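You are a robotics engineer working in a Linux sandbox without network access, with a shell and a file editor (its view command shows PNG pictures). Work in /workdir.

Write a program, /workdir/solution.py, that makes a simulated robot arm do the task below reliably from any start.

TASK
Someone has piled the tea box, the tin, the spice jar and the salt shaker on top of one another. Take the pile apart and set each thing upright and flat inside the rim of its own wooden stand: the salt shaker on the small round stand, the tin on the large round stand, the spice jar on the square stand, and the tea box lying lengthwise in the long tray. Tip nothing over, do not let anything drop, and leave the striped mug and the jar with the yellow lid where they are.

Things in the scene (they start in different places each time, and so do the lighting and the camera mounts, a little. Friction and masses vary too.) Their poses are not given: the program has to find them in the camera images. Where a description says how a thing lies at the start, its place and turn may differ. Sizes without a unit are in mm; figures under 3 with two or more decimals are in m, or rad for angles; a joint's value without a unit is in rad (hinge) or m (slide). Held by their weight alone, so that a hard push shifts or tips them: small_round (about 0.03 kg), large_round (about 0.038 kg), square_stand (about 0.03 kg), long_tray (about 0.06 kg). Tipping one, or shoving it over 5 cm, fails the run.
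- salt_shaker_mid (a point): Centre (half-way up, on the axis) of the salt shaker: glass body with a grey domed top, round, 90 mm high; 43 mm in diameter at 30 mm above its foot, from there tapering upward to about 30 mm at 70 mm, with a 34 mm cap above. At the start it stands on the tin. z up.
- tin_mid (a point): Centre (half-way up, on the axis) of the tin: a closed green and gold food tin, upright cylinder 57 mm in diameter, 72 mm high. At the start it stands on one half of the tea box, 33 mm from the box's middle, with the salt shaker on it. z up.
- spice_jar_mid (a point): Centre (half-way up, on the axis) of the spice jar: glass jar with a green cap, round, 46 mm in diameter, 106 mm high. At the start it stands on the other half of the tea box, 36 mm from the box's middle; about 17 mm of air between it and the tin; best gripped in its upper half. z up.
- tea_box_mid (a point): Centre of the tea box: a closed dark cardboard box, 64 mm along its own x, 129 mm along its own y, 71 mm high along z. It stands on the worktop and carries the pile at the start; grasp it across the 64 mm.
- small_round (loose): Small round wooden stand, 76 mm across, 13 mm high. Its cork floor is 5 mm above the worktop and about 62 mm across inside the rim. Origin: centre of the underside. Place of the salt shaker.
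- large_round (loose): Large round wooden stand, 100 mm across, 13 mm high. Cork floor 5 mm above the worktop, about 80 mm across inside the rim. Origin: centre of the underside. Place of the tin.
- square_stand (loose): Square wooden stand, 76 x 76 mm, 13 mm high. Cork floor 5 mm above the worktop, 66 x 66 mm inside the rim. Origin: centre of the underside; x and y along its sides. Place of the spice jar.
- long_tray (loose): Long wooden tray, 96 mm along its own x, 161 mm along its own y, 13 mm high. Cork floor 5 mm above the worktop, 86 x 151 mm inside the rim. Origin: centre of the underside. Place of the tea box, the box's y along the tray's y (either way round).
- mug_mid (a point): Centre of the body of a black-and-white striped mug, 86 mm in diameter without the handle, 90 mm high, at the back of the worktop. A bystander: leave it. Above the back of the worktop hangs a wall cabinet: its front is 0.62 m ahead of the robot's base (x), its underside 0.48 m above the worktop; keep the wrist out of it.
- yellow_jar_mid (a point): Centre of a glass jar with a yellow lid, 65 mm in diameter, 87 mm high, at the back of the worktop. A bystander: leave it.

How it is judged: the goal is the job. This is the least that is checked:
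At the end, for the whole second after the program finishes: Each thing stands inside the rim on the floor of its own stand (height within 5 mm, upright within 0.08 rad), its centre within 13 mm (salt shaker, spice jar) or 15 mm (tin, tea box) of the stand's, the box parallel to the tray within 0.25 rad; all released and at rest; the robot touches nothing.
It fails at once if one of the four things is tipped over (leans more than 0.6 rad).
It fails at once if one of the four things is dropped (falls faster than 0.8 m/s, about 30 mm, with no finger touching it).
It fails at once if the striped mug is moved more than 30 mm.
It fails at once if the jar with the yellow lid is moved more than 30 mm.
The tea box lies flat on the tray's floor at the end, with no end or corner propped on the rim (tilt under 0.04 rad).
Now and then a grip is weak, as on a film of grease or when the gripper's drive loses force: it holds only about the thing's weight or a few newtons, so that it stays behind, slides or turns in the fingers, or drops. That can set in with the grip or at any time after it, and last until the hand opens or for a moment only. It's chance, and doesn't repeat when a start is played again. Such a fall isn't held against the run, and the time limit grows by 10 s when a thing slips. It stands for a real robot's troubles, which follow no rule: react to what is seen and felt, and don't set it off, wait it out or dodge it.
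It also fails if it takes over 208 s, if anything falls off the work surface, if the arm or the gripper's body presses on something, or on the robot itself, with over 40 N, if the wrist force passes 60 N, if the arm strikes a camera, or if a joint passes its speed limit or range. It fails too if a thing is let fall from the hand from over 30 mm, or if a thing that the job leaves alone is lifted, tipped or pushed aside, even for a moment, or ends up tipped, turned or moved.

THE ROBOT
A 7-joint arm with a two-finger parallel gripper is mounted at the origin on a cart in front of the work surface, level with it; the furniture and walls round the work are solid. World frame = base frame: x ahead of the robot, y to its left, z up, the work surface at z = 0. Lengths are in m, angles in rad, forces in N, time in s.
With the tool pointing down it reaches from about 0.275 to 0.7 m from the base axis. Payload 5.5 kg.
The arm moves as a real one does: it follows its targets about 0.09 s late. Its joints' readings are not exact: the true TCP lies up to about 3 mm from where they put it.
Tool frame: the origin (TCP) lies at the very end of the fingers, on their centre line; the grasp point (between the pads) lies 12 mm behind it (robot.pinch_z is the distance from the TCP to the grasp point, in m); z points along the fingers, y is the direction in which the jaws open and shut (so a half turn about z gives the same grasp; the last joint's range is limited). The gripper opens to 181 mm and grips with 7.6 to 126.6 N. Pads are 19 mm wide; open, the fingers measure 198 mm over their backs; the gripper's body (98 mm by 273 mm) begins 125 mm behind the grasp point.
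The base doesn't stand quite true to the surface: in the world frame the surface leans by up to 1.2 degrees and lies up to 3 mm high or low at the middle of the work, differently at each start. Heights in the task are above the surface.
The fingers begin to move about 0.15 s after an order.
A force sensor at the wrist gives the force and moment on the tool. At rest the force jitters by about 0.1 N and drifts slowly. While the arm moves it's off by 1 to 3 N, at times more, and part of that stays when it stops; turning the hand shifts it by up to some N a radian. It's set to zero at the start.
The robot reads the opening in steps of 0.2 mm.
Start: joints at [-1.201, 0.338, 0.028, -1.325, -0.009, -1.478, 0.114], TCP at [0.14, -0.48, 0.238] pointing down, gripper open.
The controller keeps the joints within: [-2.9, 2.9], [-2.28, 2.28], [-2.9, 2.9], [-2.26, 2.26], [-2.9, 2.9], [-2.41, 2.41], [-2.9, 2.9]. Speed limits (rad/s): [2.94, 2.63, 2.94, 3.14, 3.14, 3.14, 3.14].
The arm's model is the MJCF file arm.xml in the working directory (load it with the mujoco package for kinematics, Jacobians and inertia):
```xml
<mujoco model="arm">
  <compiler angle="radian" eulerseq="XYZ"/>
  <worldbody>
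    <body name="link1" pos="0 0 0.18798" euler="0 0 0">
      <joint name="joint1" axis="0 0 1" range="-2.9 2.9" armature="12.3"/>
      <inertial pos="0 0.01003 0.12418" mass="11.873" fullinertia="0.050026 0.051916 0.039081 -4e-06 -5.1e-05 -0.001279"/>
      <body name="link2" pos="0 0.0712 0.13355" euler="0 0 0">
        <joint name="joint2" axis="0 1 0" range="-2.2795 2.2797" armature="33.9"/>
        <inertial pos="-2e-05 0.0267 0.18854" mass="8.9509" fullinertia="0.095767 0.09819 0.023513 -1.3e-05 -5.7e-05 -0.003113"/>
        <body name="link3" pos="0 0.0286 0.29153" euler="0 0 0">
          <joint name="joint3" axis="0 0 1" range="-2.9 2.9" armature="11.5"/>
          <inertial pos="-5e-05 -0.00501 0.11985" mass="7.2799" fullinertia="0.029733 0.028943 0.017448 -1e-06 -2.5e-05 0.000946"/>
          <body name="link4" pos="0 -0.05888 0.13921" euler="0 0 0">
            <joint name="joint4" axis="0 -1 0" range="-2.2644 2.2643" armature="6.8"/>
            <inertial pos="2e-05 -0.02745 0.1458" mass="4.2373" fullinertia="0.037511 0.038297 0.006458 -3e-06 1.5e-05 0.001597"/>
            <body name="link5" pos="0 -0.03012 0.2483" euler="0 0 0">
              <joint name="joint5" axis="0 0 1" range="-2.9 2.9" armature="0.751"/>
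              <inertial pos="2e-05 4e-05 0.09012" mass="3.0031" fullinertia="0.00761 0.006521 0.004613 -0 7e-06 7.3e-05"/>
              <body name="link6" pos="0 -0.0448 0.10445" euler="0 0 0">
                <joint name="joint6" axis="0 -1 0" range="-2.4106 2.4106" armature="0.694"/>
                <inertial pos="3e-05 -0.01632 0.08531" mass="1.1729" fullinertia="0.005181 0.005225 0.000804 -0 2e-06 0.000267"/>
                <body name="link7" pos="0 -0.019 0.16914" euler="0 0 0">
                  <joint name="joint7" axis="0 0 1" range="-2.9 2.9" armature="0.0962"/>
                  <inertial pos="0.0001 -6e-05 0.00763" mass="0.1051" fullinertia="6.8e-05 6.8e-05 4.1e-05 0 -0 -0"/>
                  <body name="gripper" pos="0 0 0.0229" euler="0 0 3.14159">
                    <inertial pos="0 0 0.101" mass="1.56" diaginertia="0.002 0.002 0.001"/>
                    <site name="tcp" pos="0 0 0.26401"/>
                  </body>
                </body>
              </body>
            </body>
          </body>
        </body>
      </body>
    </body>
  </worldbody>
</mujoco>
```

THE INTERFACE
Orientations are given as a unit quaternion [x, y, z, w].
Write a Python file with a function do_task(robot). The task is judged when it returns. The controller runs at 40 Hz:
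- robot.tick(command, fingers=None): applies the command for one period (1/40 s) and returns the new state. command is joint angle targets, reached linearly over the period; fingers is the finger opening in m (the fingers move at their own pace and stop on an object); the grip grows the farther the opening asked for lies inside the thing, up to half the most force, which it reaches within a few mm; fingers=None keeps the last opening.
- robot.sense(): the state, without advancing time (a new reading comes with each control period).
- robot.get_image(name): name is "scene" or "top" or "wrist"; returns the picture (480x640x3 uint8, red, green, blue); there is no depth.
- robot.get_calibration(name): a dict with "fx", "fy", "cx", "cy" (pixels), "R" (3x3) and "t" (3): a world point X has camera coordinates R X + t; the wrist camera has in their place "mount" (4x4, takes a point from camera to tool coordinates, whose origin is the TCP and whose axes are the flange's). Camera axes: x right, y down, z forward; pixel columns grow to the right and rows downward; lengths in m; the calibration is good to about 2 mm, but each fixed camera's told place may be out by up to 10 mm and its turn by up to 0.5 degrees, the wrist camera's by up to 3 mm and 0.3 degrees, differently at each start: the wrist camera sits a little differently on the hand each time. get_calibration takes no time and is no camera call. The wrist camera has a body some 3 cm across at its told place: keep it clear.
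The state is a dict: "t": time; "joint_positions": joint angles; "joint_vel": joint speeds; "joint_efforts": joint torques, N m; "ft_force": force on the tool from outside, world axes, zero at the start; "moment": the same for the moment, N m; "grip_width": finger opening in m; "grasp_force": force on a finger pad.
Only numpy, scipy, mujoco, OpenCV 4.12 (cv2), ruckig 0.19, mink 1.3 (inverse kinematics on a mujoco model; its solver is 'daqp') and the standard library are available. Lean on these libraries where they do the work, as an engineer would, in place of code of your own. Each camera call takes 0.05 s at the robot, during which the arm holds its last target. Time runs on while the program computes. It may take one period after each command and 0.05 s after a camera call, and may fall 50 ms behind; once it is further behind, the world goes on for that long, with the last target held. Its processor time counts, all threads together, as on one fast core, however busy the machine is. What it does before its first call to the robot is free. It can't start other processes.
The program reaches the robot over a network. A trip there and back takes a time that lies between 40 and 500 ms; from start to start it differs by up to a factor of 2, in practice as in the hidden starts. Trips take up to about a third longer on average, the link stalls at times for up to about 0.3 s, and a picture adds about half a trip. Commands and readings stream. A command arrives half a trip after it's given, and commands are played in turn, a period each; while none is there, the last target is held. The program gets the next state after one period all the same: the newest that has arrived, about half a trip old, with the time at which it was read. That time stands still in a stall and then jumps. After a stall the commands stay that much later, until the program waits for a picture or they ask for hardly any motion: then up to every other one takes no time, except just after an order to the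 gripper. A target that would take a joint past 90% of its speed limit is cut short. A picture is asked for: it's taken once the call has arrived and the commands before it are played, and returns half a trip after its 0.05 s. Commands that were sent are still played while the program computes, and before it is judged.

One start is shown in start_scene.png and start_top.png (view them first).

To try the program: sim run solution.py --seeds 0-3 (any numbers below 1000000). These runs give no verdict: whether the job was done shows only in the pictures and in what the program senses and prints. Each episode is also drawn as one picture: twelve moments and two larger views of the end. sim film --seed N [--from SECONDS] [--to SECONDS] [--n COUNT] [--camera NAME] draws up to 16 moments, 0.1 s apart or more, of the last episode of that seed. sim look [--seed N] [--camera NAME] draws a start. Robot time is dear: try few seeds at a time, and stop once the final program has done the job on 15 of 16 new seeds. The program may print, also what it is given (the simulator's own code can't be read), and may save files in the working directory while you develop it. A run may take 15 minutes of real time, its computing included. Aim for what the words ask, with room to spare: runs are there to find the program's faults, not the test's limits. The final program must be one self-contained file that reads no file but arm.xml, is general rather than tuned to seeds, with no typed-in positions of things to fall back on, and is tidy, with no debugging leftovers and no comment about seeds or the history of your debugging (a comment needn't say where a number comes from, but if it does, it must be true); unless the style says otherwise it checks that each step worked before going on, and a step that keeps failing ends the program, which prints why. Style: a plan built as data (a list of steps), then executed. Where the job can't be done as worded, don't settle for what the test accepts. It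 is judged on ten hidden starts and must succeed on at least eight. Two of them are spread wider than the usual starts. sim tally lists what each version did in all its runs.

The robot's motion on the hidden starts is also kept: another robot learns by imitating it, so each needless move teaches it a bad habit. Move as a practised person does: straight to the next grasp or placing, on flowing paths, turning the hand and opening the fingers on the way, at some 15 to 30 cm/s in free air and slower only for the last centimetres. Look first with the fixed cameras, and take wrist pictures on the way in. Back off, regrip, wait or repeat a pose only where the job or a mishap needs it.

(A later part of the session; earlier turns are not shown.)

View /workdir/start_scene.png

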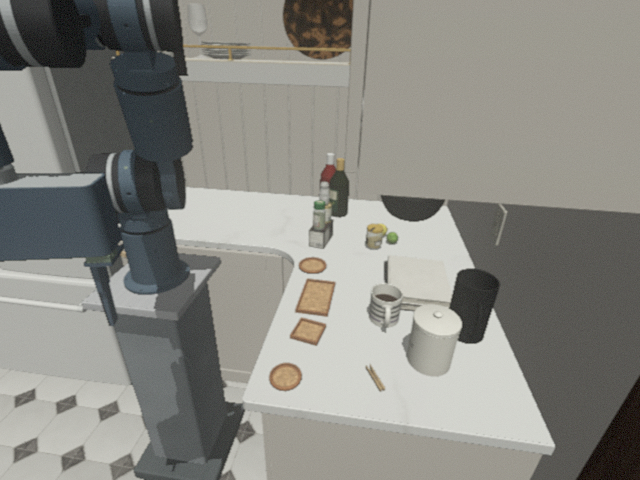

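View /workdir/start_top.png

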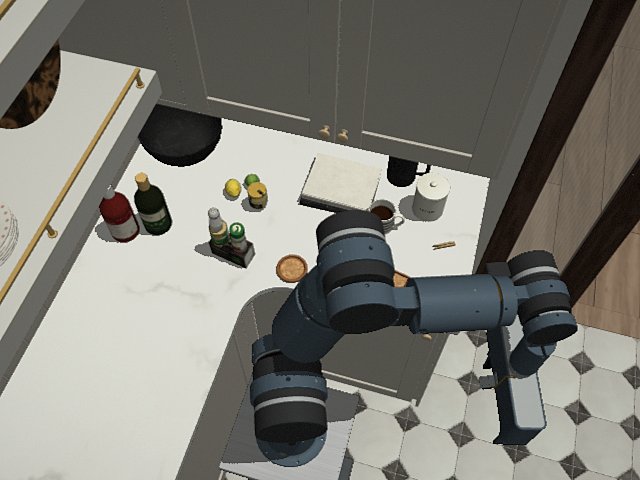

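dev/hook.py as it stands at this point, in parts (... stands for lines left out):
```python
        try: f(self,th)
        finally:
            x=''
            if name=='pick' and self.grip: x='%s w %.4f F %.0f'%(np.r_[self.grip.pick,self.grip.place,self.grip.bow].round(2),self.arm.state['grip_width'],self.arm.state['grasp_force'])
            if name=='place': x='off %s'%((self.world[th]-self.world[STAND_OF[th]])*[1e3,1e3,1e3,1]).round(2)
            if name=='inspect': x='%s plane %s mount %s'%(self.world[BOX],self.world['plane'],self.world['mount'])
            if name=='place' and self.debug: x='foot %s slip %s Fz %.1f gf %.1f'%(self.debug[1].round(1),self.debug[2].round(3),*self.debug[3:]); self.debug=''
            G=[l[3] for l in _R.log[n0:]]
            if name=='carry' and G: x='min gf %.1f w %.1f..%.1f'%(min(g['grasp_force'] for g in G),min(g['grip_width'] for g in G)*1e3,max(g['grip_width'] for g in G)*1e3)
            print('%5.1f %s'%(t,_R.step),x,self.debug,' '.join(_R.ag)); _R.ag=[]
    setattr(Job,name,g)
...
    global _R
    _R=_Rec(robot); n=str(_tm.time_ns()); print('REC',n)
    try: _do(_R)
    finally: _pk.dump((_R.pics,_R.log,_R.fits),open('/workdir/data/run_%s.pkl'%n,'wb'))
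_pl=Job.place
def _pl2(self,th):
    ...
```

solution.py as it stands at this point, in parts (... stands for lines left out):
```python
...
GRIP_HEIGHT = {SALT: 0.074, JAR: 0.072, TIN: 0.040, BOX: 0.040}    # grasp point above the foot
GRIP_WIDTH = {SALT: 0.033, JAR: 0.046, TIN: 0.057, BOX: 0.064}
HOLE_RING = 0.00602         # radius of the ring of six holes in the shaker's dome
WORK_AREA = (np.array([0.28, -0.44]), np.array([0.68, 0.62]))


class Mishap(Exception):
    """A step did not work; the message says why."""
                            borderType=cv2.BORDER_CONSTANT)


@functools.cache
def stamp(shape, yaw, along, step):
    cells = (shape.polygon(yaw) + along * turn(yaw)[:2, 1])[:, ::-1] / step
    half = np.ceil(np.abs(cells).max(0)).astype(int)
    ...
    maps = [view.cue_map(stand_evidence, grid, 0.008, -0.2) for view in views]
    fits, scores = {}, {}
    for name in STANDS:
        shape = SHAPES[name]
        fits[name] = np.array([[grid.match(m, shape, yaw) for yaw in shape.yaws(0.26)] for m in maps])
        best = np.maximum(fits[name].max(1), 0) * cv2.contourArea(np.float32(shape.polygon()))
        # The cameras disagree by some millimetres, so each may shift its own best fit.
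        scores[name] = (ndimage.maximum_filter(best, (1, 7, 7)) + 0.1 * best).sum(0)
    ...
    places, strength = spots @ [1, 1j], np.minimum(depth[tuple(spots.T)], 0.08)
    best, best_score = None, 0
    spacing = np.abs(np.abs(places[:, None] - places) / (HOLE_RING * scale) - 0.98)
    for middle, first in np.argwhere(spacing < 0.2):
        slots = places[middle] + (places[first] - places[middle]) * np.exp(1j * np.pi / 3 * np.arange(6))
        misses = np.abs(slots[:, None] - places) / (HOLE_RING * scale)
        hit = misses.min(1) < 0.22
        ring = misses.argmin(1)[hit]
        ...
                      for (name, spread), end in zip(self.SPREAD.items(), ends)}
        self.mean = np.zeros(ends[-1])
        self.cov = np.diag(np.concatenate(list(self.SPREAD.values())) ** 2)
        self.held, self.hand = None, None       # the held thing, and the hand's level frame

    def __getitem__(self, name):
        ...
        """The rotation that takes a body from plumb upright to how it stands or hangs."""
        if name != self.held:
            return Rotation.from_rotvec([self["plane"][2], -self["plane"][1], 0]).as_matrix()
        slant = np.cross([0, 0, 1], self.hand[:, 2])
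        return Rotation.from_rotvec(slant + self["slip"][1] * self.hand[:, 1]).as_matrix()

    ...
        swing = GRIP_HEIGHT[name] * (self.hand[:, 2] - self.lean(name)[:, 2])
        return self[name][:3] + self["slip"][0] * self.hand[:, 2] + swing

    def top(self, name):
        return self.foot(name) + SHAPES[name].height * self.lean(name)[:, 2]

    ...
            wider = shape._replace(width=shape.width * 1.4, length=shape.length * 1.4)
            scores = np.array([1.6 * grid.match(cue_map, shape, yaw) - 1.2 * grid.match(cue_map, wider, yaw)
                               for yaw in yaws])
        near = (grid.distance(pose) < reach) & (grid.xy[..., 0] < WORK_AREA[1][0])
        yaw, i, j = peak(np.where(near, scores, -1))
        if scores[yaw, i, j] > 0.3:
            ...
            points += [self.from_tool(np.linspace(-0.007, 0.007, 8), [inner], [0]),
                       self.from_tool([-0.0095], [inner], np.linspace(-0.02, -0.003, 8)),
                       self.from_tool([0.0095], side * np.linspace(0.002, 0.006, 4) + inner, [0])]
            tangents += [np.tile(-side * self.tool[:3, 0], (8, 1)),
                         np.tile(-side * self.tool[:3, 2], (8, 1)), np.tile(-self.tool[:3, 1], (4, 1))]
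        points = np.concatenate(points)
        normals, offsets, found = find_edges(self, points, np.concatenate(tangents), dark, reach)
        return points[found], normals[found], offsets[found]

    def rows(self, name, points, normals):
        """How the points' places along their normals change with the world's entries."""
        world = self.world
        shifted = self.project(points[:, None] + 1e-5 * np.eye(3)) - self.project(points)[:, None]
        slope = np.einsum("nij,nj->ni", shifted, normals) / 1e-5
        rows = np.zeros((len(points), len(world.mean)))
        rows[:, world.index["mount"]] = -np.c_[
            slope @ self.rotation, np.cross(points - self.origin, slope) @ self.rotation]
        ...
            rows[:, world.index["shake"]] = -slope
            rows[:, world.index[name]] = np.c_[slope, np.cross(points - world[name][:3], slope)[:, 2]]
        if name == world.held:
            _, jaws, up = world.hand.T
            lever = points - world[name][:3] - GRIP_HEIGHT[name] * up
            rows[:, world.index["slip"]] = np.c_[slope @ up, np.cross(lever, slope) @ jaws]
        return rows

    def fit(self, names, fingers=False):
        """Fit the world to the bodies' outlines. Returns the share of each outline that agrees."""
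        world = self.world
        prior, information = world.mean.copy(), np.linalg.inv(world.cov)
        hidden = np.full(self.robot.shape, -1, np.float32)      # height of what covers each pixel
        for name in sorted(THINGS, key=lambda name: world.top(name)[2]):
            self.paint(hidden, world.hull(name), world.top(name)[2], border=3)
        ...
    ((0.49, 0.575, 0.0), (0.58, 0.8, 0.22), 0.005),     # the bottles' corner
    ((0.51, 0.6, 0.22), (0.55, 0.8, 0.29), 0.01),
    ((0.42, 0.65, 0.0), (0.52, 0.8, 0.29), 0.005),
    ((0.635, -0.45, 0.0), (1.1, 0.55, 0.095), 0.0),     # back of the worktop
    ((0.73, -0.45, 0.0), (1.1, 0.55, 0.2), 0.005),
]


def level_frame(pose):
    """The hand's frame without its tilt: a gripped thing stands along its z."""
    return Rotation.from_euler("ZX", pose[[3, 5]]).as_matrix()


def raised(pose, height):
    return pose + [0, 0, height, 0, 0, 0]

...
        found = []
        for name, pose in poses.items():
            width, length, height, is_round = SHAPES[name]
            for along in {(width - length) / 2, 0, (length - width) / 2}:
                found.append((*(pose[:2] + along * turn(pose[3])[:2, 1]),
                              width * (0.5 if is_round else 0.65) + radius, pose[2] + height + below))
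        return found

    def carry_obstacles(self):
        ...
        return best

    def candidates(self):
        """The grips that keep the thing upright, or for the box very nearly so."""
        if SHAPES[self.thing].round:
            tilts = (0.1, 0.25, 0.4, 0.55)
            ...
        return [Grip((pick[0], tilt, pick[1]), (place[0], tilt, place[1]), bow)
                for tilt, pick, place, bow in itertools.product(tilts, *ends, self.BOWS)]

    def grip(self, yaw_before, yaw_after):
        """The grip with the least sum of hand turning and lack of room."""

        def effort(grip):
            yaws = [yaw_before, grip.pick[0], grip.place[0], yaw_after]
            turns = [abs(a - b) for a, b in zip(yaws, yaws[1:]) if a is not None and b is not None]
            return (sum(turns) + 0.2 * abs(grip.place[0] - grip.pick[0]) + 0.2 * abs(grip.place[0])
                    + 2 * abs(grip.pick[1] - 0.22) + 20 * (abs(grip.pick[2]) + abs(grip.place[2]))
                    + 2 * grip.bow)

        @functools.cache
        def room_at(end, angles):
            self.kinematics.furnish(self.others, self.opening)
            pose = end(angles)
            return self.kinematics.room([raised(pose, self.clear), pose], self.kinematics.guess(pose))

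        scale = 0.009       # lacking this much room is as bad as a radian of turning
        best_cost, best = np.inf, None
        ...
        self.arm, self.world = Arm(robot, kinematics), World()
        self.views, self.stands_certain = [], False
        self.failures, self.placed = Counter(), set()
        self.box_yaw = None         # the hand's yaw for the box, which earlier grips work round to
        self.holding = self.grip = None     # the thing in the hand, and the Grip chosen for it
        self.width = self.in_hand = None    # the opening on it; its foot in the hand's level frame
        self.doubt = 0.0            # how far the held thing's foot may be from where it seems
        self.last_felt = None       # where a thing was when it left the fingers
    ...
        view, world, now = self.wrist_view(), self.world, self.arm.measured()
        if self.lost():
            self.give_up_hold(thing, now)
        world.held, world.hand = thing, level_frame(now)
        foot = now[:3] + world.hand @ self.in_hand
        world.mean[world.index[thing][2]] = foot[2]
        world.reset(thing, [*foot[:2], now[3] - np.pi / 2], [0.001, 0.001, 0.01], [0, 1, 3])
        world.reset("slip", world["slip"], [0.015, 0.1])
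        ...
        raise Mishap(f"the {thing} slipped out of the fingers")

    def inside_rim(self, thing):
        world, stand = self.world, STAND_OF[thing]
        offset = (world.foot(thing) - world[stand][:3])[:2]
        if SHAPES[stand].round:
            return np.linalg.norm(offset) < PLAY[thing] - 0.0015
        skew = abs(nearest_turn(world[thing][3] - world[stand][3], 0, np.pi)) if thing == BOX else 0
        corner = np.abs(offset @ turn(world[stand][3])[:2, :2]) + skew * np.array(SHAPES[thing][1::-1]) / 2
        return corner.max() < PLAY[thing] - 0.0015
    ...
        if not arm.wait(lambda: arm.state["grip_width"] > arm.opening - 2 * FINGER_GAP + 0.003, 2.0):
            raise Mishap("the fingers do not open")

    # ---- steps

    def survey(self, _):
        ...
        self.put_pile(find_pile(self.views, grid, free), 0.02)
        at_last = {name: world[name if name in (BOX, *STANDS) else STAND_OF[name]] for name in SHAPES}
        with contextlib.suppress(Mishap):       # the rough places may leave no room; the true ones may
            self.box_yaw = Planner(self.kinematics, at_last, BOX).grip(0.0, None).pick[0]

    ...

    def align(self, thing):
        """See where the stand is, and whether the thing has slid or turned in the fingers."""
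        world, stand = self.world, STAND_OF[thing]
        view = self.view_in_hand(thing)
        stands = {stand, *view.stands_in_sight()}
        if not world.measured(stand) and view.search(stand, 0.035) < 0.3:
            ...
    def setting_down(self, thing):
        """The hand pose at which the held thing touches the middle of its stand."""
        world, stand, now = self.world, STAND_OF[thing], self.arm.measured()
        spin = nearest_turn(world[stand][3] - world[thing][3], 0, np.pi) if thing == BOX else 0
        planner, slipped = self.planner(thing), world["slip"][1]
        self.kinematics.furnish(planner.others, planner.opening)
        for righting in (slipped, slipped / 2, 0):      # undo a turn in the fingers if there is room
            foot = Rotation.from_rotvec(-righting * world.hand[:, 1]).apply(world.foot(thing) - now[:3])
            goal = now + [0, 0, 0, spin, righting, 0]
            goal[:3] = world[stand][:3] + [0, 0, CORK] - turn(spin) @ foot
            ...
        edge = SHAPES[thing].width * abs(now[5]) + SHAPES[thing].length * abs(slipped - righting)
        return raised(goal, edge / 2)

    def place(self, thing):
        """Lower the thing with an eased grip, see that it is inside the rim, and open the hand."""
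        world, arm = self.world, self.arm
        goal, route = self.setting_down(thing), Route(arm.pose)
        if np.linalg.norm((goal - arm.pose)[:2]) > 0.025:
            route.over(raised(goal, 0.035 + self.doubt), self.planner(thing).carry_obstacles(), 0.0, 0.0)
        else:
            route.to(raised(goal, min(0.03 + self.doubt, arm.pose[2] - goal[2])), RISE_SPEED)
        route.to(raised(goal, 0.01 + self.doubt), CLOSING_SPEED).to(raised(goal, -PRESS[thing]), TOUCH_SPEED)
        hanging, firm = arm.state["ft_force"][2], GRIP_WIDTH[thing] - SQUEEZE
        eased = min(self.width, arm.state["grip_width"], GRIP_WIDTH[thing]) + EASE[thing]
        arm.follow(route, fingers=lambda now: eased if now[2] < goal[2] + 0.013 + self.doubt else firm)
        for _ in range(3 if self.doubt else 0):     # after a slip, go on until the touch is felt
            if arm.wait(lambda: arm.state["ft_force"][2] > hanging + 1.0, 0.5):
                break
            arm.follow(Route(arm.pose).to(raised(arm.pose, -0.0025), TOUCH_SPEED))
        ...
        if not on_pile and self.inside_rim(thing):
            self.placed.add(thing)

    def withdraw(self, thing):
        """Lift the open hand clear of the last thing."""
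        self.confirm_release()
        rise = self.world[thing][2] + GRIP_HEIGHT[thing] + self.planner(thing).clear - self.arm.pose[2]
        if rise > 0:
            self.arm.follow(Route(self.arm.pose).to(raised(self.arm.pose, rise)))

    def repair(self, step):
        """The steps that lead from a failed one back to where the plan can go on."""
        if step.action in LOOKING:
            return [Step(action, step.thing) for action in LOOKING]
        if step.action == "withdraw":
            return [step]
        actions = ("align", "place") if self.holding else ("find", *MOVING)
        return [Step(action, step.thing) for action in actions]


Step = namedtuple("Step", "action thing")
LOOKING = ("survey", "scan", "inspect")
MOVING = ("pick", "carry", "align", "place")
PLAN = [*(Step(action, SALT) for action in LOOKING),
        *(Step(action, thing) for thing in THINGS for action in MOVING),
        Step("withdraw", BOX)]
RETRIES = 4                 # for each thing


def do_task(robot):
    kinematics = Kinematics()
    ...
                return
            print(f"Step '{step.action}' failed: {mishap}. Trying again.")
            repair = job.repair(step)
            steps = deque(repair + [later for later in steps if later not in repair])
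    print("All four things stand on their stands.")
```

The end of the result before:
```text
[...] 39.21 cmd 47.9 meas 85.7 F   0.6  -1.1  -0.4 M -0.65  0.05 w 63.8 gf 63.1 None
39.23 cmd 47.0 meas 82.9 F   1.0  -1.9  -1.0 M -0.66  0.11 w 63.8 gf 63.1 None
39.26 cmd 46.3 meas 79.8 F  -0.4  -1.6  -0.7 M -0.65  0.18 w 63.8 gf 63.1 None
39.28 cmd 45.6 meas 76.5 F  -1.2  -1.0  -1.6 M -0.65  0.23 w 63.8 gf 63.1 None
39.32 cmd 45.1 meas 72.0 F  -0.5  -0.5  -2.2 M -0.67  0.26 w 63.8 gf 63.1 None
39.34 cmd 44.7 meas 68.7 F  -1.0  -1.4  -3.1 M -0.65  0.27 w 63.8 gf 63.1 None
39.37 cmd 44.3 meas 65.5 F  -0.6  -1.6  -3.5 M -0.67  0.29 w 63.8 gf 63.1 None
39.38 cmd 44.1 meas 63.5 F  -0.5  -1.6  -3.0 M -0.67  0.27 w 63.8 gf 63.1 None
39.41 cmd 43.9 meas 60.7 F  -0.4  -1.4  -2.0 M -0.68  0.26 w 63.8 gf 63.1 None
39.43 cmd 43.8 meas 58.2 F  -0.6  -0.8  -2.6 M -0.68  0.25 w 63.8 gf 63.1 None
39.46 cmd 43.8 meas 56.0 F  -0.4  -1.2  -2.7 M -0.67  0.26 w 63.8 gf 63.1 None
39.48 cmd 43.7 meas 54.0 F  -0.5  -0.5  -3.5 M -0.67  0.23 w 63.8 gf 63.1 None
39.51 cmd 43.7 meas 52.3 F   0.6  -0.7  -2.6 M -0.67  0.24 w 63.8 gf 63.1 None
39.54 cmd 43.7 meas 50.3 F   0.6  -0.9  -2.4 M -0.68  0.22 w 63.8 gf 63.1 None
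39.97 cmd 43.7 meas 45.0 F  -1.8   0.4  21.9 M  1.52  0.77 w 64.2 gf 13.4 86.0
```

```bash
cd /workdir && cp solution.py keep/solution_v8.py && cat > dev/e2.py <<'E'
exec(open('dev/ed.py').read())
# held frame without roll
rep("self.held, self.hand = None, None       # the held thing, and the hand's level frame",
    "self.held, self.jaws = None, None       # the held thing, and the level line of the jaws")
between('''        slant = np.cross([0, 0, 1], self.hand[:, 2])''','''    def top(self, name):''','''        return Rotation.from_rotvec(self["slip"][1] * self.jaws).as_matrix()

    def foot(self, name):
        if name != self.held:
            return self[name][:3]
        swing = GRIP_HEIGHT[name] * (UP - self.lean(name)[:, 2])
        return self[name][:3] + self["slip"][0] * UP + swing

''')
between('''            _, jaws, up = world.hand.T''','''        return rows''','''            lever = points - world[name][:3] - GRIP_HEIGHT[name] * UP
            rows[:, world.index["slip"]] = np.c_[slope @ UP, np.cross(lever, slope) @ world.jaws]
''')
rep('''WORK_AREA = (np.array([0.28, -0.44]), np.array([0.68, 0.62]))
''','''WORK_AREA = (np.array([0.28, -0.44]), np.array([0.68, 0.62]))
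UP = np.array([0.0, 0.0, 1.0])
''')
between('def level_frame(pose):','def raised(','')
rep('''        world.held, world.hand = thing, level_frame(now)
        foot = now[:3] + world.hand @ self.in_hand
''','''        world.held, world.jaws = thing, turn(now[3])[:, 1]
        foot = now[:3] + turn(now[3]) @ self.in_hand
''')
rep("# the opening on it; its foot in the hand's level frame","# the opening on it; its foot from the grasp point")
rep("-righting * world.hand[:, 1]","-righting * world.jaws")
between('''        """The grips that keep the thing upright, or for''','''    def grip(self''','''        """The grips that keep the thing upright: tilt and roll are the same at both ends."""
        if SHAPES[self.thing].round:
            tilts, rolls, ends = (0.1, 0.25, 0.4, 0.55), [0.0], [np.linspace(-1.6, 1.6, 9)] * 2
        else:       # the box sets the yaw, so it may take some roll to keep off the wall cabinet
            tilts, rolls = (0.0, 0.15, 0.3, 0.45, 0.6), 0.03 * np.arange(-5, 6)
            ends = [[nearest_turn(self.poses[name][3] + np.pi / 2, side * np.pi / 2, np.pi)
                     for side in (-1, 1)] for name in (BOX, TRAY)]
        return [Grip((pick, tilt, roll), (place, tilt, roll), bow)
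                for tilt, roll, pick, place, bow in itertools.product(tilts, rolls, *ends, self.BOWS)]

''')
rep('''+ 2 * abs(grip.pick[1] - 0.22) + 20 * (abs(grip.pick[2]) + abs(grip.place[2]))
                    + 2 * grip.bow)''','''+ 2 * abs(grip.pick[1] - 0.22) + 25 * abs(grip.pick[2]) + 2 * grip.bow)''')
rep("((0.635, -0.45, 0.0), (1.1, 0.55, 0.095), 0.0),     # back","((0.645, -0.45, 0.0), (1.1, 0.55, 0.095), -0.005),  # back")
done()
E
python dev/e2.py; grep -n "\.hand\|level_frame" solution.py; for i in 0 10 20 30; do python dev/t4.py $i $((i+10)) 1.5 > dev/t4_$i.txt 2>&1 & done; wait; cat dev/t4_{0,10,20,30}.txt
```

```text
0 [0.55 0.1  0.14] [0.43 0.51 2.9 ] | 0.0s t0.25 -0.4 -0.4 | 0.0s t0.40 -0.8 -0.8 | 0.0s t0.25 -0.8 -0.8 | 0.2s t0.45 -1.4  1.3 roll 0.00 0.00 v1.7 T20 (0.021, '13-1', 'pick salt shaker')
1 [ 0.58 -0.09  2.66] [0.44 0.4  2.63] | 0.0s t0.40  0.0  0.0 | 0.1s t0.25  0.4  0.4 | 0.0s t0.25  0.4  0.4 | 0.1s t0.30  1.1  1.1 roll -0.09 -0.09 v1.2 T20 (0.014, '7-15', 'carry tea box')
2 [ 0.57 -0.07  0.33] [0.43 0.35 3.57] | 0.1s t0.40 -0.4 -0.8 | 0.1s t0.25 -0.8 -0.8 | 0.0s t0.25 -0.8 -0.8 | 0.3s t0.15 -1.2 -1.1 roll 0.12 0.12 v1.7 T19 (0.024, '0-14', 'pick spice jar')
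3 [ 0.6  -0.07  0.11] [0.55 0.36 3.38] | 0.1s t0.55  0.0  0.0 | 0.1s t0.40 -0.8 -0.8 | 0.0s t0.40 -0.8 -0.8 | 0.4s t0.15 -1.5 -1.3 roll 0.15 0.15 v1.7 T19 (-0.011, '7-16', 'carry tea box')
4 [0.52 0.03 0.05] [0.34 0.53 3.6 ] | 0.0s t0.25  0.0  0.0 | 0.1s t0.25  0.8  0.8 | 0.0s t0.25  0.8  0.8 | 0.2s t0.45  1.6  2.0 roll -0.12 -0.12 v1.7 T20 (0.026, '11-0', 'carry tea box')
5 [ 0.59 -0.07  0.33] [0.49 0.53 2.62] | 0.1s t0.55 -0.4 -0.4 | 0.1s t0.25 -0.8 -0.8 | 0.0s t0.25 -0.8 -0.8 | 0.1s t0.45 -1.2  1.0 roll 0.00 0.00 v1.7 T20 (0.001, '7-16', 'carry tea box')
6 [0.6  0.4  0.38] [0.55 0.08 2.65] | 0.1s t0.55  0.4  0.4 | 0.1s t0.55  1.2  1.2 | 0.1s t0.25  0.4  0.4 !!! there is no room to move the tea box v1.7 T19 (0.006, '7-15', 'carry tin')
7 [ 0.45 -0.02  0.24] [ 0.56  0.36 -0.34] | 0.0s t0.25  0.0  0.0 | 0.1s t0.25  1.2  1.2 | 0.0s t0.25  1.2  1.2 | 0.0s t0.30  1.8  1.2 roll 0.00 0.00 v1.7 T20 (0.022, '0-14', 'carry spice jar')
8 [0.58 0.37 0.38] [ 0.49 -0.    3.19] | 0.1s t0.55  0.0  0.0 | 0.2s t0.25  1.2  0.0 | 0.0s t0.25  0.0  0.0 | 0.3s t0.00 -1.2 -1.5 roll 0.15 0.15 v1.4 T25 (0.01, '7-16', 'carry tea box')
9 [0.38 0.38 2.93] [0.54 0.08 3.06] | 0.1s t0.25  0.8  0.8 | 0.0s t0.25  0.8  0.8 | 0.0s t0.25  0.8  0.8 | 0.1s t0.15  1.4  1.5 roll -0.03 -0.03 v1.3 T24 (0.0, '7-15', 'pick tin')
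10 [0.57 0.4  3.62] [0.48 0.1  2.83] | 0.1s t0.55  0.8  1.2 | 0.1s t0.40  1.2  0.8 | 0.1s t0.25  1.2  1.2 | 0.3s t0.15  2.0  1.3 roll -0.15 -0.15 v1.6 T25 (0.013, '8-14', 'carry tea box')
11 [0.31 0.38 3.49] [0.47 0.08 2.77] | 0.0s t0.25  0.4  0.4 | 0.1s t0.40  1.2  0.8 | 0.0s t0.25  0.8  0.8 | 0.0s t0.15  1.9  1.2 roll 0.00 0.00 v1.2 T25 (0.029, '7-15', 'pick tin')
12 [ 0.51 -0.04  3.16] [0.49 0.37 2.76] | 0.0s t0.25  0.0  0.0 | 0.0s t0.25  0.8  0.8 | 0.0s t0.25  0.8  0.8 | 0.0s t0.15  1.6  1.2 roll -0.03 -0.03 v1.7 T19 (0.024, '11-1', 'carry tea box')
13 [0.57 0.4  0.2 ] [0.51 0.07 0.36] | 0.0s t0.40  0.4  0.4 | 0.2s t0.40  0.8  0.8 | 0.0s t0.25  0.8  0.8 | 0.1s t0.15  1.8  1.9 roll -0.12 -0.12 v1.1 T25 (0.016, '0-14', 'carry spice jar')
14 [ 0.53  0.51 -0.08] [0.51 0.05 3.62] | 0.1s t0.55  0.8  0.8 | 0.2s t0.55  1.2  1.2 | 0.0s t0.40  1.2  1.2 | 0.1s t0.45  1.5 -1.1 roll 0.00 0.00 v1.7 T28 (-0.022, '7-15', 'carry salt shaker')
15 [0.37 0.34 0.34] [0.48 0.04 2.97] | 0.0s t0.25  0.0  0.0 | 0.1s t0.25  1.2  0.0 | 0.0s t0.25  0.0  0.0 | 0.1s t0.00 -1.2 -1.7 roll 0.00 0.00 v1.4 T24 (1,)
16 [0.49 0.02 0.08] [0.37 0.36 3.41] | 0.0s t0.25  0.0  0.0 | 0.1s t0.25  0.8  0.8 | 0.0s t0.25  0.8  0.8 | 0.0s t0.15  1.7  1.8 roll 0.00 0.00 v1.7 T19 (0.035, '0-14', 'carry spice jar')
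17 [0.49 0.38 3.49] [ 0.5  -0.01  0.46] | 0.1s t0.25  0.8  0.8 | 0.0s t0.25  1.2  1.2 | 0.0s t0.25  1.2  1.2 | 0.1s t0.15  1.9  2.0 roll -0.06 -0.06 v1.3 T26 (0.016, '11-1', 'carry tea box')
18 [ 0.47 -0.09  2.77] [0.59 0.4  0.26] | 0.0s t0.25  0.0  0.0 | 0.0s t0.25  0.8  0.8 | 0.0s t0.25  0.8  0.8 | 0.5s t0.15  1.2  1.8 roll -0.15 -0.15 v1.5 T19 (0.0, '7-15', 'carry tea box')
19 [ 0.47 -0.02 -0.38] [0.35 0.42 0.43] | 0.0s t0.25  0.0  0.0 | 0.0s t0.25  0.4  0.4 | 0.0s t0.25  0.4  0.4 | 0.0s t0.30  1.2  2.0 roll 0.00 0.00 v1.3 T19 (0.025, '13-0', 'carry salt shaker')
20 [0.53 0.41 2.91] [ 0.55 -0.08  3.1 ] | 0.1s t0.55  0.4  0.4 | 0.0s t0.25  0.8  0.8 | 0.0s t0.40  0.8  0.8 | 0.3s t0.30  1.3  1.5 roll -0.15 -0.15 v1.5 T26 (0.012, '7-15', 'pick tea box')
21 [ 0.38  0.52 -0.4 ] [0.51 0.05 0.02] | 0.0s t0.40  0.8  0.8 | 0.1s t0.55  1.2  1.2 | 0.0s t0.40  1.2  1.2 | 0.2s t0.30  1.2  1.6 roll -0.15 -0.15 v1.3 T28 (0.018, '2-14', 'pick salt shaker')
22 [ 0.48 -0.09 -0.1 ] [ 0.56  0.47 -0.45] | 0.0s t0.25  0.0  0.0 | 0.0s t0.25  0.8  0.8 | 0.0s t0.25  0.8  0.8 | 0.0s t0.45  1.5  1.1 roll 0.00 0.00 v1.6 T20 (0.005, '7-15', 'pick tea box')
23 [0.57 0.28 2.72] [ 0.49 -0.    3.65] | 0.0s t0.40  0.0  0.0 | 0.0s t0.25  0.4  0.4 | 0.0s t0.25  0.4  0.4 | 0.0s t0.15  1.1  2.1 roll -0.03 -0.03 v1.4 T24 (0.02, '11-1', 'carry tea box')
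24 [ 0.48 -0.1   0.2 ] [0.36 0.48 3.09] | 0.0s t0.25  0.0  0.0 | 0.1s t0.55  1.2  1.2 | 0.0s t0.25  1.2  1.2 | 0.1s t0.30  1.8  1.5 roll -0.06 -0.06 v1.3 T20 (0.023, '11-0', 'carry spice jar')
25 [0.5  0.48 0.15] [0.53 0.06 2.9 ] | 0.1s t0.40  0.8  0.8 | 0.1s t0.55  1.2  1.2 | 0.1s t0.40  1.2  1.2 | 0.0s t0.45  1.7  1.3 roll 0.00 0.00 v1.6 T26 (0.015, '11-1', 'carry tea box')
26 [ 0.58  0.27 -0.21] [ 0.53 -0.02  2.69] | 0.1s t0.40  0.0  0.0 | 0.3s t0.55  0.8  0.8 | 0.0s t0.25  0.8  0.8 | 0.1s t0.45  1.4  1.1 roll -0.03 -0.03 v1.7 T24 (0.012, '7-15', 'carry tea box')
27 [ 0.58  0.09 -0.47] [0.34 0.39 3.46] | 0.1s t0.40  0.0  0.0 | 0.1s t0.40  0.4  0.4 | 0.0s t0.25  0.4  0.4 | 0.1s t0.60  1.1  1.9 roll 0.00 0.00 v1.7 T21 (0.008, '7-14', 'carry tea box')
28 [0.41 0.36 0.33] [ 0.5   0.01 -0.52] | 0.0s t0.25  0.0  0.0 | 0.1s t0.25  1.2  0.8 | 0.1s t0.40  0.8  0.8 | 0.0s t0.15  1.9  1.1 roll 0.00 0.00 v1.3 T25 (0.019, '7-15', 'pick tea box')
29 [ 0.57 -0.06 -0.18] [ 0.35  0.48 -0.43] | 0.1s t0.40  0.4  0.8 | 0.1s t0.55  0.8  0.8 | 0.0s t0.25  0.8  0.8 | 0.2s t0.30  1.4  1.1 roll -0.12 -0.12 v1.2 T19 (0.006, '7-15', 'pick tin')
30 [0.35 0.38 2.86] [0.59 0.05 3.07] | 0.0s t0.25  0.8  0.8 | 0.0s t0.25  0.8  0.8 | 0.0s t0.25  0.8  0.8 | 0.2s t0.15  1.3  1.5 roll -0.12 -0.12 v1.3 T27 (0.005, '7-15', 'carry tea box')
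31 [ 0.57  0.   -0.43] [0.6  0.49 3.24] | 0.0s t0.25  0.0  0.0 | 0.1s t0.40  0.4  0.4 | 0.0s t0.25  0.4  0.4 | 0.5s t0.30  1.1  1.7 roll -0.15 -0.15 v1.7 T19 (-0.007, '7-15', 'carry tea box')
32 [0.49 0.11 0.3 ] [0.37 0.49 0.39] | 0.0s t0.25  0.0  0.0 | 0.0s t0.25 -0.8 -0.8 | 0.0s t0.25 -0.8 -0.8 | 0.3s t0.45 -1.3  2.0 roll 0.00 0.00 v1.7 T21 (1,)
33 [ 0.58 -0.04 -0.18] [ 0.43  0.51 -0.41] | 0.0s t0.40  0.0  0.0 | 0.2s t0.55  0.8  0.8 | 0.0s t0.25  0.8  0.8 | 0.2s t0.30  1.4  1.2 roll -0.15 -0.15 v1.6 T20 (0.012, '7-15', 'carry tea box')
34 [ 0.47 -0.01 -0.11] [0.59 0.48 0.1 ] | 0.0s t0.25  0.0  0.0 | 0.1s t0.40  0.8  0.8 | 0.1s t0.25  0.8  0.8 | 0.3s t0.30  1.5  1.7 roll -0.15 -0.15 v1.7 T20 (0.0, '7-15', 'carry tea box')
35 [ 0.53 -0.07 -0.26] [0.35 0.39 0.15] | 0.0s t0.25  0.0  0.0 | 0.0s t0.25  0.8  0.8 | 0.0s t0.25  0.8  0.8 | 0.1s t0.30  1.3  1.7 roll -0.03 -0.03 v1.1 T19 (0.027, '11-0', 'carry tea box')
36 [0.39 0.48 3.56] [ 0.53  0.09 -0.11] | 0.1s t0.55  0.8  0.8 | 0.0s t0.25  1.6  1.6 | 0.1s t0.40  1.2  1.2 | 0.2s t0.45  2.0  1.5 roll -0.09 -0.09 v1.3 T26 (0.017, '2-14', 'pick salt shaker')
37 [ 0.53 -0.02 -0.02] [0.55 0.5  3.42] | 0.0s t0.25  0.0  0.0 | 0.2s t0.40  0.8  0.4 | 0.0s t0.25  0.4  0.4 | 0.4s t0.45  1.5  1.9 roll -0.15 -0.15 v1.7 T20 (0.007, '7-15', 'pick tin')
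38 [0.58 0.38 0.12] [ 0.46 -0.01  3.4 ] | 0.1s t0.40  0.4  0.4 | 0.2s t0.40  1.2  1.2 | 0.1s t0.40  1.2  1.2 | 0.2s t0.15  1.7  1.8 roll -0.12 -0.12 v1.1 T25 (0.008, '7-15', 'carry salt shaker')
39 [ 0.6  -0.01  3.15] [0.58 0.32 3.54] | 0.1s t0.55  0.4  0.4 | 0.1s t0.40 -0.8 -0.8 | 0.0s t0.40 -0.8 -0.8 | 0.2s t0.45 -1.6 -1.2 roll 0.12 0.12 v1.7 T20 (-0.011, '7-16', 'carry tea box')
```

```bash
cd /workdir && cat > dev/e3.py <<'E'
exec(open('dev/ed.py').read())
between('''            yaws = [yaw_before''','''        @functools.cache
        def room_at''','''            (pick, tilt, roll), place = grip.pick, grip.place[0]
            yaws = [yaw for yaw in (yaw_before, pick, place, yaw_after) if yaw is not None]
            turning = np.abs(np.diff(yaws)).sum() + 0.2 * abs(place - pick) + 0.2 * abs(place)
            return turning + 2 * abs(tilt - 0.22) + 10 * abs(roll) + 200 * roll ** 2 + 2 * grip.bow

''')
done()
E
python dev/e3.py; awk 'length>100{print FILENAME":"FNR": "length": "$0}' solution.py; python -m pyflakes solution.py 2>&1 | head
```

```text
solution.py:69: 101: PLAY = {SALT: 0.0095, JAR: 0.010, TIN: 0.0115, BOX: 0.011}     # off centre at which it meets the rim
solution.py:208: 107:         return np.float32(np.where(self.shows(pixels, mask), cue(*cv2.split(self.sample(pixels))), unseen))
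solution.py:225: 102:         fits[name] = np.array([[grid.match(m, shape, yaw) for yaw in shape.yaws(0.26)] for m in maps])
solution.py:323: 105:         slots = places[middle] + (places[first] - places[middle]) * np.exp(1j * np.pi / 3 * np.arange(6))
solution.py:434: 101:         return np.array(list(itertools.product(xs, ys, zs))) @ self.tool[:3, :3].T + self.tool[:3, 3]
solution.py:463: 108:             scores = np.array([1.6 * grid.match(cue_map, shape, yaw) - 1.2 * grid.match(cue_map, wider, yaw)
solution.py:503: 102:             outward = np.c_[holes - holes.mean(0), np.zeros(len(holes))] @ self.rotation.T * [1, 1, 0]
solution.py:527: 103:                          np.tile(-side * self.tool[:3, 2], (8, 1)), np.tile(-self.tool[:3, 1], (4, 1))]
solution.py:542: 102:             rows[:, world.index[name]] = np.c_[slope, np.cross(points - world[name][:3], slope)[:, 2]]
solution.py:579: 101:                 weight = np.diag(weights) - np.outer(weights, weights) / (weights.sum() + bias ** -2)
solution.py:638: 101:         part("gripper", type=kind.mjGEOM_SPHERE, size=[0.022, 0, 0], pos=[0.081, 0.008, tcp - 0.244])
solution.py:677: 101:         rotation = Rotation.from_euler("ZXY", [pose[3], pose[5], -pose[4]]).as_matrix() * [1, -1, -1]
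solution.py:728: 104:             slack = min(*(self.model.jnt_range[:, 1] - np.abs(joints) - 0.06), *(-joints[[3, 5]] - 0.4))
solution.py:766: 106:         arch = np.sort(spatial.ConvexHull(np.r_[np.c_[share, heights], [[0, -1], [1, -1]]]).vertices)[:-2]
solution.py:881: 106:         return raised(np.r_[self.poses[STAND_OF[self.thing]][:3], angles], CORK + GRIP_HEIGHT[self.thing])
solution.py:891: 102:                               width * (0.5 if is_round else 0.65) + radius, pose[2] + height + below))
solution.py:937: 102:                 for tilt, roll, pick, place, bow in itertools.product(tilts, rolls, *ends, self.BOWS)]
solution.py:952: 102:             return self.kinematics.room([raised(pose, self.clear), pose], self.kinematics.guess(pose))
solution.py:1065: 107:         corner = np.abs(offset @ turn(world[stand][3])[:2, :2]) + skew * np.array(SHAPES[thing][1::-1]) / 2
solution.py:1070: 101:         if not arm.wait(lambda: arm.state["grip_width"] > arm.opening - 2 * FINGER_GAP + 0.003, 2.0):
solution.py:1086: 102:         at_last = {name: world[name if name in (BOX, *STANDS) else STAND_OF[name]] for name in SHAPES}
solution.py:1087: 103:         with contextlib.suppress(Mishap):       # the rough places may leave no room; the true ones may
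solution.py:1145: 102:         lost_at = self.arm.follow(self.planner(thing).carry(self.arm.pose, self.grip), stop=self.lost)
solution.py:1171: 101:         for righting in (slipped, slipped / 2, 0):      # undo a turn in the fingers if there is room
solution.py:1175: 113:             if abs(righting) < 0.02 or self.kinematics.room([raised(goal, HOVER), goal], self.arm.joints)[0] > 0:
solution.py:1185: 105:             route.over(raised(goal, 0.035 + self.doubt), self.planner(thing).carry_obstacles(), 0.0, 0.0)
solution.py:1188: 109:         route.to(raised(goal, 0.01 + self.doubt), CLOSING_SPEED).to(raised(goal, -PRESS[thing]), TOUCH_SPEED)
solution.py:1191: 103:         arm.follow(route, fingers=lambda now: eased if now[2] < goal[2] + 0.013 + self.doubt else firm)
solution.py:1248: 103:         rise = self.world[thing][2] + GRIP_HEIGHT[thing] + self.planner(thing).clear - self.arm.pose[2]
solution.py:1217:16: local variable 'stand' is assigned to but never used
```

```bash
cd /workdir && cat > dev/e4.py <<'E'
exec(open('dev/ed.py').read())
rep("BOX: 0.011}     # off centre at which it meets the rim","BOX: 0.011}     # from the middle to the rim")
rep('''        return np.float32(np.where(self.shows(pixels, mask), cue(*cv2.split(self.sample(pixels))), unseen))
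''','''        values = cue(*cv2.split(self.sample(pixels)))
        return np.float32(np.where(self.shows(pixels, mask), values, unseen))
''')
rep('''        shape = SHAPES[name]
        fits[name] = np.array([[grid.match(m, shape, yaw) for yaw in shape.yaws(0.26)] for m in maps])
''','''        shape, yaws = SHAPES[name], SHAPES[name].yaws(0.26)
        fits[name] = np.array([[grid.match(each, shape, yaw) for yaw in yaws] for each in maps])
''')
rep('''    for middle, first in np.argwhere(spacing < 0.2):
        slots = places[middle] + (places[first] - places[middle]) * np.exp(1j * np.pi / 3 * np.arange(6))
''','''    hexagon = np.exp(1j * np.pi / 3 * np.arange(6))
    for middle, first in np.argwhere(spacing < 0.2):
        slots = places[middle] + (places[first] - places[middle]) * hexagon
''')
rep('''        return np.array(list(itertools.product(xs, ys, zs))) @ self.tool[:3, :3].T + self.tool[:3, 3]
''','''        points = np.array(list(itertools.product(xs, ys, zs)))
        return points @ self.tool[:3, :3].T + self.tool[:3, 3]
''')
between('''            scores = np.array([1.6 * grid''','''        near = (grid.distance(pose)''','''            scores = np.array([1.6 * grid.match(cue_map, shape, yaw)
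                               - 1.2 * grid.match(cue_map, wider, yaw) for yaw in yaws])
''')
rep('''            outward = np.c_[holes - holes.mean(0), np.zeros(len(holes))] @ self.rotation.T * [1, 1, 0]
''','''            outward = (holes - holes.mean(0)) @ self.rotation[:, :2].T * [1, 1, 0]
''')
between('''            tangents += [np.tile(-side''','''        points = np.concatenate(points)''','''            x, y, z = self.tool[:3, :3].T
            tangents += [-side * x] * 8 + [-side * z] * 8 + [-y] * 4
''')
rep("find_edges(self, points, np.concatenate(tangents), dark, reach)","find_edges(self, points, np.array(tangents), dark, reach)")
rep('''            rows[:, world.index[name]] = np.c_[slope, np.cross(points - world[name][:3], slope)[:, 2]]
''','''            spin = np.cross(points - world[name][:3], slope) @ UP
            rows[:, world.index[name]] = np.c_[slope, spin]
''')
rep('''                weight = np.diag(weights) - np.outer(weights, weights) / (weights.sum() + bias ** -2)
''','''                shared = np.outer(weights, weights) / (weights.sum() + bias ** -2)
                weight = np.diag(weights) - shared
''')
rep('''        part("gripper", type=kind.mjGEOM_SPHERE, size=[0.022, 0, 0], pos=[0.081, 0.008, tcp - 0.244])
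''','''        camera = [0.081, 0.008, tcp - 0.244]
        part("gripper", type=kind.mjGEOM_SPHERE, size=[0.022, 0, 0], pos=camera)
''')
rep('''        rotation = Rotation.from_euler("ZXY", [pose[3], pose[5], -pose[4]]).as_matrix() * [1, -1, -1]
''','''        yaw, tilt, roll = pose[3:]
        rotation = Rotation.from_euler("ZXY", [yaw, roll, -tilt]).as_matrix() * [1, -1, -1]
''')
rep('''            slack = min(*(self.model.jnt_range[:, 1] - np.abs(joints) - 0.06), *(-joints[[3, 5]] - 0.4))
            least = min(least, 0.3 * slack, *gaps)
''','''            slack = np.r_[self.model.jnt_range[:, 1] - np.abs(joints) - 0.06, -joints[[3, 5]] - 0.4]
            least = min(least, 0.3 * slack.min(), *gaps)
''')
rep('''        arch = np.sort(spatial.ConvexHull(np.r_[np.c_[share, heights], [[0, -1], [1, -1]]]).vertices)[:-2]
''','''        profile = np.r_[np.c_[share, heights], [[0, -1], [1, -1]]]
        arch = np.sort(spatial.ConvexHull(profile).vertices)[:-2]
''')
rep('''        return raised(np.r_[self.poses[STAND_OF[self.thing]][:3], angles], CORK + GRIP_HEIGHT[self.thing])
''','''        stand = self.poses[STAND_OF[self.thing]]
        return raised(np.r_[stand[:3], angles], CORK + GRIP_HEIGHT[self.thing])
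''')
rep('''            for along in {(width - length) / 2, 0, (length - width) / 2}:
                found.append((*(pose[:2] + along * turn(pose[3])[:2, 1]),
                              width * (0.5 if is_round else 0.65) + radius, pose[2] + height + below))
''','''            size = width * (0.5 if is_round else 0.65) + radius
            for along in {(width - length) / 2, 0, (length - width) / 2}:
                x, y = pose[:2] + along * turn(pose[3])[:2, 1]
                found.append((x, y, size, pose[2] + height + below))
''')
rep('''        return [Grip((pick, tilt, roll), (place, tilt, roll), bow)
                for tilt, roll, pick, place, bow in itertools.product(tilts, rolls, *ends, self.BOWS)]
''','''        choices = itertools.product(*ends, tilts, rolls, self.BOWS)
        return [Grip((pick, tilt, roll), (place, tilt, roll), bow)
                for pick, place, tilt, roll, bow in choices]
''')
rep('''            pose = end(angles)
            return self.kinematics.room([raised(pose, self.clear), pose], self.kinematics.guess(pose))
''','''            descent = [raised(end(angles), self.clear), end(angles)]
            return self.kinematics.room(descent, self.kinematics.guess(descent[0]))
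''')
between('''        skew = abs(nearest_turn(world[thing][3]''','''    # ---- steps''','''        swing = abs(self.skew(thing)) * np.array([SHAPES[thing].length, SHAPES[thing].width]) / 2
        corner = np.abs(offset @ turn(world[stand][3])[:2, :2]) + swing
        return corner.max() < PLAY[thing] - 0.0015

    def skew(self, thing):
        """The turn that would bring the box parallel to its tray."""
        return nearest_turn(self.world[TRAY][3] - self.world[BOX][3], 0, np.pi) * (thing == BOX)

    def confirm_release(self):
        arm, parted = self.arm, self.arm.opening - 2 * FINGER_GAP + 0.003
        if not arm.wait(lambda: arm.state["grip_width"] > parted, 2.0):
            raise Mishap("the fingers do not open")

''')
between('''        at_last = {name''','''            self.box_yaw''','''        at_last = {name: world[STAND_OF.get(name, name)] for name in SHAPES} | {BOX: world[BOX]}
        with contextlib.suppress(Mishap):       # the true places may leave more room than these
''')
rep('''        lost_at = self.arm.follow(self.planner(thing).carry(self.arm.pose, self.grip), stop=self.lost)
''','''        route = self.planner(thing).carry(self.arm.pose, self.grip)
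        lost_at = self.arm.follow(route, stop=self.lost)
''')
between('''        spin = nearest_turn(world[stand][3] - world[thing][3]''','''    def place(self''','''        planner, spin, slipped = self.planner(thing), self.skew(thing), world["slip"][1]
        self.kinematics.furnish(planner.others, planner.opening)
        for righting in (slipped, slipped / 2, 0):      # undo a turn in the fingers, room allowing
            foot = Rotation.from_rotvec(-righting * world.jaws).apply(world.foot(thing) - now[:3])
            goal = now + [0, 0, 0, spin, righting, 0]
            goal[:3] = world[stand][:3] + CORK * UP - turn(spin) @ foot
            descent = [raised(goal, HOVER), goal]
            if abs(righting) < 0.02 or self.kinematics.room(descent, self.arm.joints)[0] > 0:
                break
        # One edge hangs lower by what turn is left, or if the box has settled square to rolled pads.
        slant = SHAPES[thing].length * abs(slipped - righting) + SHAPES[thing].width * abs(now[5])
        return raised(goal, slant / 2)

'''.replace("or if the box has settled square to rolled pads","or if the box has settled to rolled pads"))
between('''        goal, route = self.setting_down(thing)''','''        for _ in range(3 if''','''        goal, route = self.setting_down(thing), Route(arm.pose)
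        earliest = raised(goal, self.doubt)     # at which the thing may touch
        if np.linalg.norm((goal - arm.pose)[:2]) > 0.025:
            route.over(raised(earliest, 0.035), self.planner(thing).carry_obstacles(), 0.0, 0.0)
        else:
            route.to(raised(earliest, min(0.03, arm.pose[2] - earliest[2])), RISE_SPEED)
        route.to(raised(earliest, 0.01), CLOSING_SPEED).to(raised(goal, -PRESS[thing]), TOUCH_SPEED)
        hanging, firm = arm.state["ft_force"][2], GRIP_WIDTH[thing] - SQUEEZE
        eased = min(self.width, arm.state["grip_width"], GRIP_WIDTH[thing]) + EASE[thing]
        arm.follow(route, fingers=lambda now: eased if now[2] < earliest[2] + 0.013 else firm)
''')
rep('''        world, stand = self.world, STAND_OF[thing]
        self.arm.tick(fingers=max(self.arm.opening, GRIP_WIDTH[thing] + 2 * FINGER_GAP))
''','''        world = self.world
        self.arm.tick(fingers=max(self.arm.opening, GRIP_WIDTH[thing] + 2 * FINGER_GAP))
        self.confirm_release()
''')
between('''    def withdraw(self''','''Step = namedtuple''','''    def withdraw(self, thing):
        """Lift the open hand clear of the last thing, and see that it has stayed in its place."""
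        world, arm = self.world, self.arm
        self.confirm_release()
        rise = world[thing][2] + GRIP_HEIGHT[thing] + self.planner(thing).clear - arm.pose[2]
        if rise > 0:
            arm.follow(Route(arm.pose).to(raised(arm.pose, rise)))
        world.loosen(thing, [0.002, 0.002, 0, 0.02])
        self.wrist_view().fit([thing, STAND_OF[thing]])
        if not self.inside_rim(thing):
            self.placed.discard(thing)
            self.last_felt = world[thing][:2]
            raise Mishap(f"the {thing} has not stayed inside the rim")

    def repair(self, step):
        """The steps that lead from a failed one back to where the plan can go on."""
        if step.action in LOOKING:
            actions = LOOKING
        elif self.holding:
            actions = ("align", "place")
        else:
            actions = ("find", *MOVING)
        return [Step(action, step.thing) for action in actions]


''')
rep("[later for later in steps if later not in repair]","[later for later in (step, *steps) if later not in repair]")
done()
E
python dev/e4.py; awk 'length>100{print FILENAME":"FNR": "length": "$0}' solution.py; python -m pyflakes solution.py
cat > dev/hook.py <<'E'

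# ---------------- development recorder
import pickle as _pk, time as _tm
np.set_printoptions(precision=4,suppress=True,linewidth=220)
class _Rec:
    def __init__(s,r): s.r=r; s.pinch_z=r.pinch_z; s.log=[]; s.pics=[]; s.step=''; s.get_calibration=r.get_calibration; s.fits=[]; s.edit=lambda st:st
    def sense(s): return s.edit(s.r.sense())
    def tick(s,q,f=None):
        st=s.edit(s.r.tick(q,f)); s.log.append((s.step,np.array(q),f,st)); return st
    def get_image(s,c):
        im=s.r.get_image(c); s.pics.append((c,im,s.r.get_calibration(c),s.r.sense(),s.step,len(s.log))); return im
_R=None
def _wrap(name):
    f=getattr(Job,name)
    def g(self,th):
        _R.step='%s %s'%(name,th); _R.job=self
        t=self.arm.state['t']; n0=len(_R.log); _R.ag=[]; h=self.arm.state['ft_force'][2]
        try: f(self,th)
        finally:
            x=''; W=self.world; G=[l[3] for l in _R.log[n0:]]
            off='off %s'%((W[th]-W[STAND_OF[th]])*[1e3,1e3,1e3,1]).round(2)
            if name=='pick' and self.grip: x='%s w %.4f F %.0f'%(np.r_[self.grip.pick,self.grip.place[0],self.grip.bow].round(2),self.arm.state['grip_width'],self.arm.state['grasp_force'])
            if name=='place' and G: x=off+' Fz %.1f gf %.1f'%(G[-1]['ft_force'][2]-h,G[-1]['grasp_force'])
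            if name=='withdraw': x=off
            if name=='find': x=str(W[th])
            if name=='align': x='doubt %.3f'%self.doubt
            if name=='inspect': x='%s plane %s'%(W[BOX],W['plane'])
            if name=='carry' and G: x='min gf %.1f w %.1f..%.1f'%(min(g['grasp_force'] for g in G),min(g['grip_width'] for g in G)*1e3,max(g['grip_width'] for g in G)*1e3)
            print('%5.1f %s'%(t,_R.step),x,' '.join(_R.ag)); _R.ag=[]
    setattr(Job,name,g)
for _n in ("survey","scan","align",'inspect','pick','carry','place','withdraw','find'): _wrap(_n)
_fit=WristView.fit
def _fit2(self,names,*a,**k):
    w=self.world; before=(w.mean.copy(),w.cov.copy(),w.held,w.jaws)
    ag=_fit(self,names,*a,**k); _R.fits.append((len(_R.pics)-1,list(names),before,(w.mean.copy(),w.cov.copy(),w.held,w.jaws),dict(ag)))
    _R.ag.append('['+' '.join('%s %.2f'%(n[:3],v) for n,v in ag.items())+']'+(' slip %s'%(w['slip']*[1e3,1]).round(2) if w.held else '')); return ag
WristView.fit=_fit2
_do=do_task
def do_task(robot):
    global _R
    _R=_Rec(robot); n=str(_tm.time_ns()); print('REC',n)
    try: _do(_R)
    finally: _pk.dump((_R.pics,_R.log,_R.fits),open('/workdir/data/run_%s.pkl'%n,'wb'))
E
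cat dev/ov.py
```

```text
import sys,pickle; sys.path.insert(0,'.'); sys.path.insert(0,'dev')
from solution import *
np.set_printoptions(precision=4,suppress=True,linewidth=200)
K=Kinematics()
def mk(pic,state):
    W=World(); W.mean,W.cov,W.held,W.hand=state[0].copy(),state[1].copy(),*state[2:]
    c,im,cal,st=pic[:4]; sh=W['shake']; v=WristView(im,cal,K.tool(st['joint_positions']),st['grip_width'],W); W.mean[W.index['shake']]=sh; v.aim(); return v
def overlay(v,names,label='',S=1.5):
    o=np.clip(v.image[...,::-1]*190,0,255).astype('u1'); o[v.robot>0]=o[v.robot>0]*.8+[30,0,30]; o=cv2.resize(o,None,fx=S,fy=S,interpolation=cv2.INTER_CUBIC)
    for n in names:
        P=v.outline_points(n)[0] if n!=SALT else v.world.top(SALT)+HOLE_RING*np.c_[disc(2).outline()[0],np.zeros(60)][::5]
        for u in v.project(P): cv2.circle(o,tuple(np.int32(((u+.5)*S-.5).round())),1,(0,0,255),-1)
    o=o[int(60*S):int(410*S),int(110*S):int(510*S)].copy(); cv2.putText(o,label,(5,15),0,.5,(255,0,0)); return o
def sheet(outs,cols=4):
    while len(outs)%cols: outs.append(outs[0]*0)
    cv2.imwrite('dev/o.png',np.vstack([np.hstack(outs[i:i+cols]) for i in range(0,len(outs),cols)]))
if __name__=='__main__':
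    outs=[]
    for s in sys.argv[1].split(','):
        pics,log,fits=pickle.load(open(f'data/run_s{s}.pkl','rb'))
        outs+=[overlay(mk(pics[i],after),names,s+' '+pics[i][4],1.2) for i,names,b,after,ag in fits if len(sys.argv)<3 or sys.argv[2] in pics[i][4]]
    sheet(outs)
```

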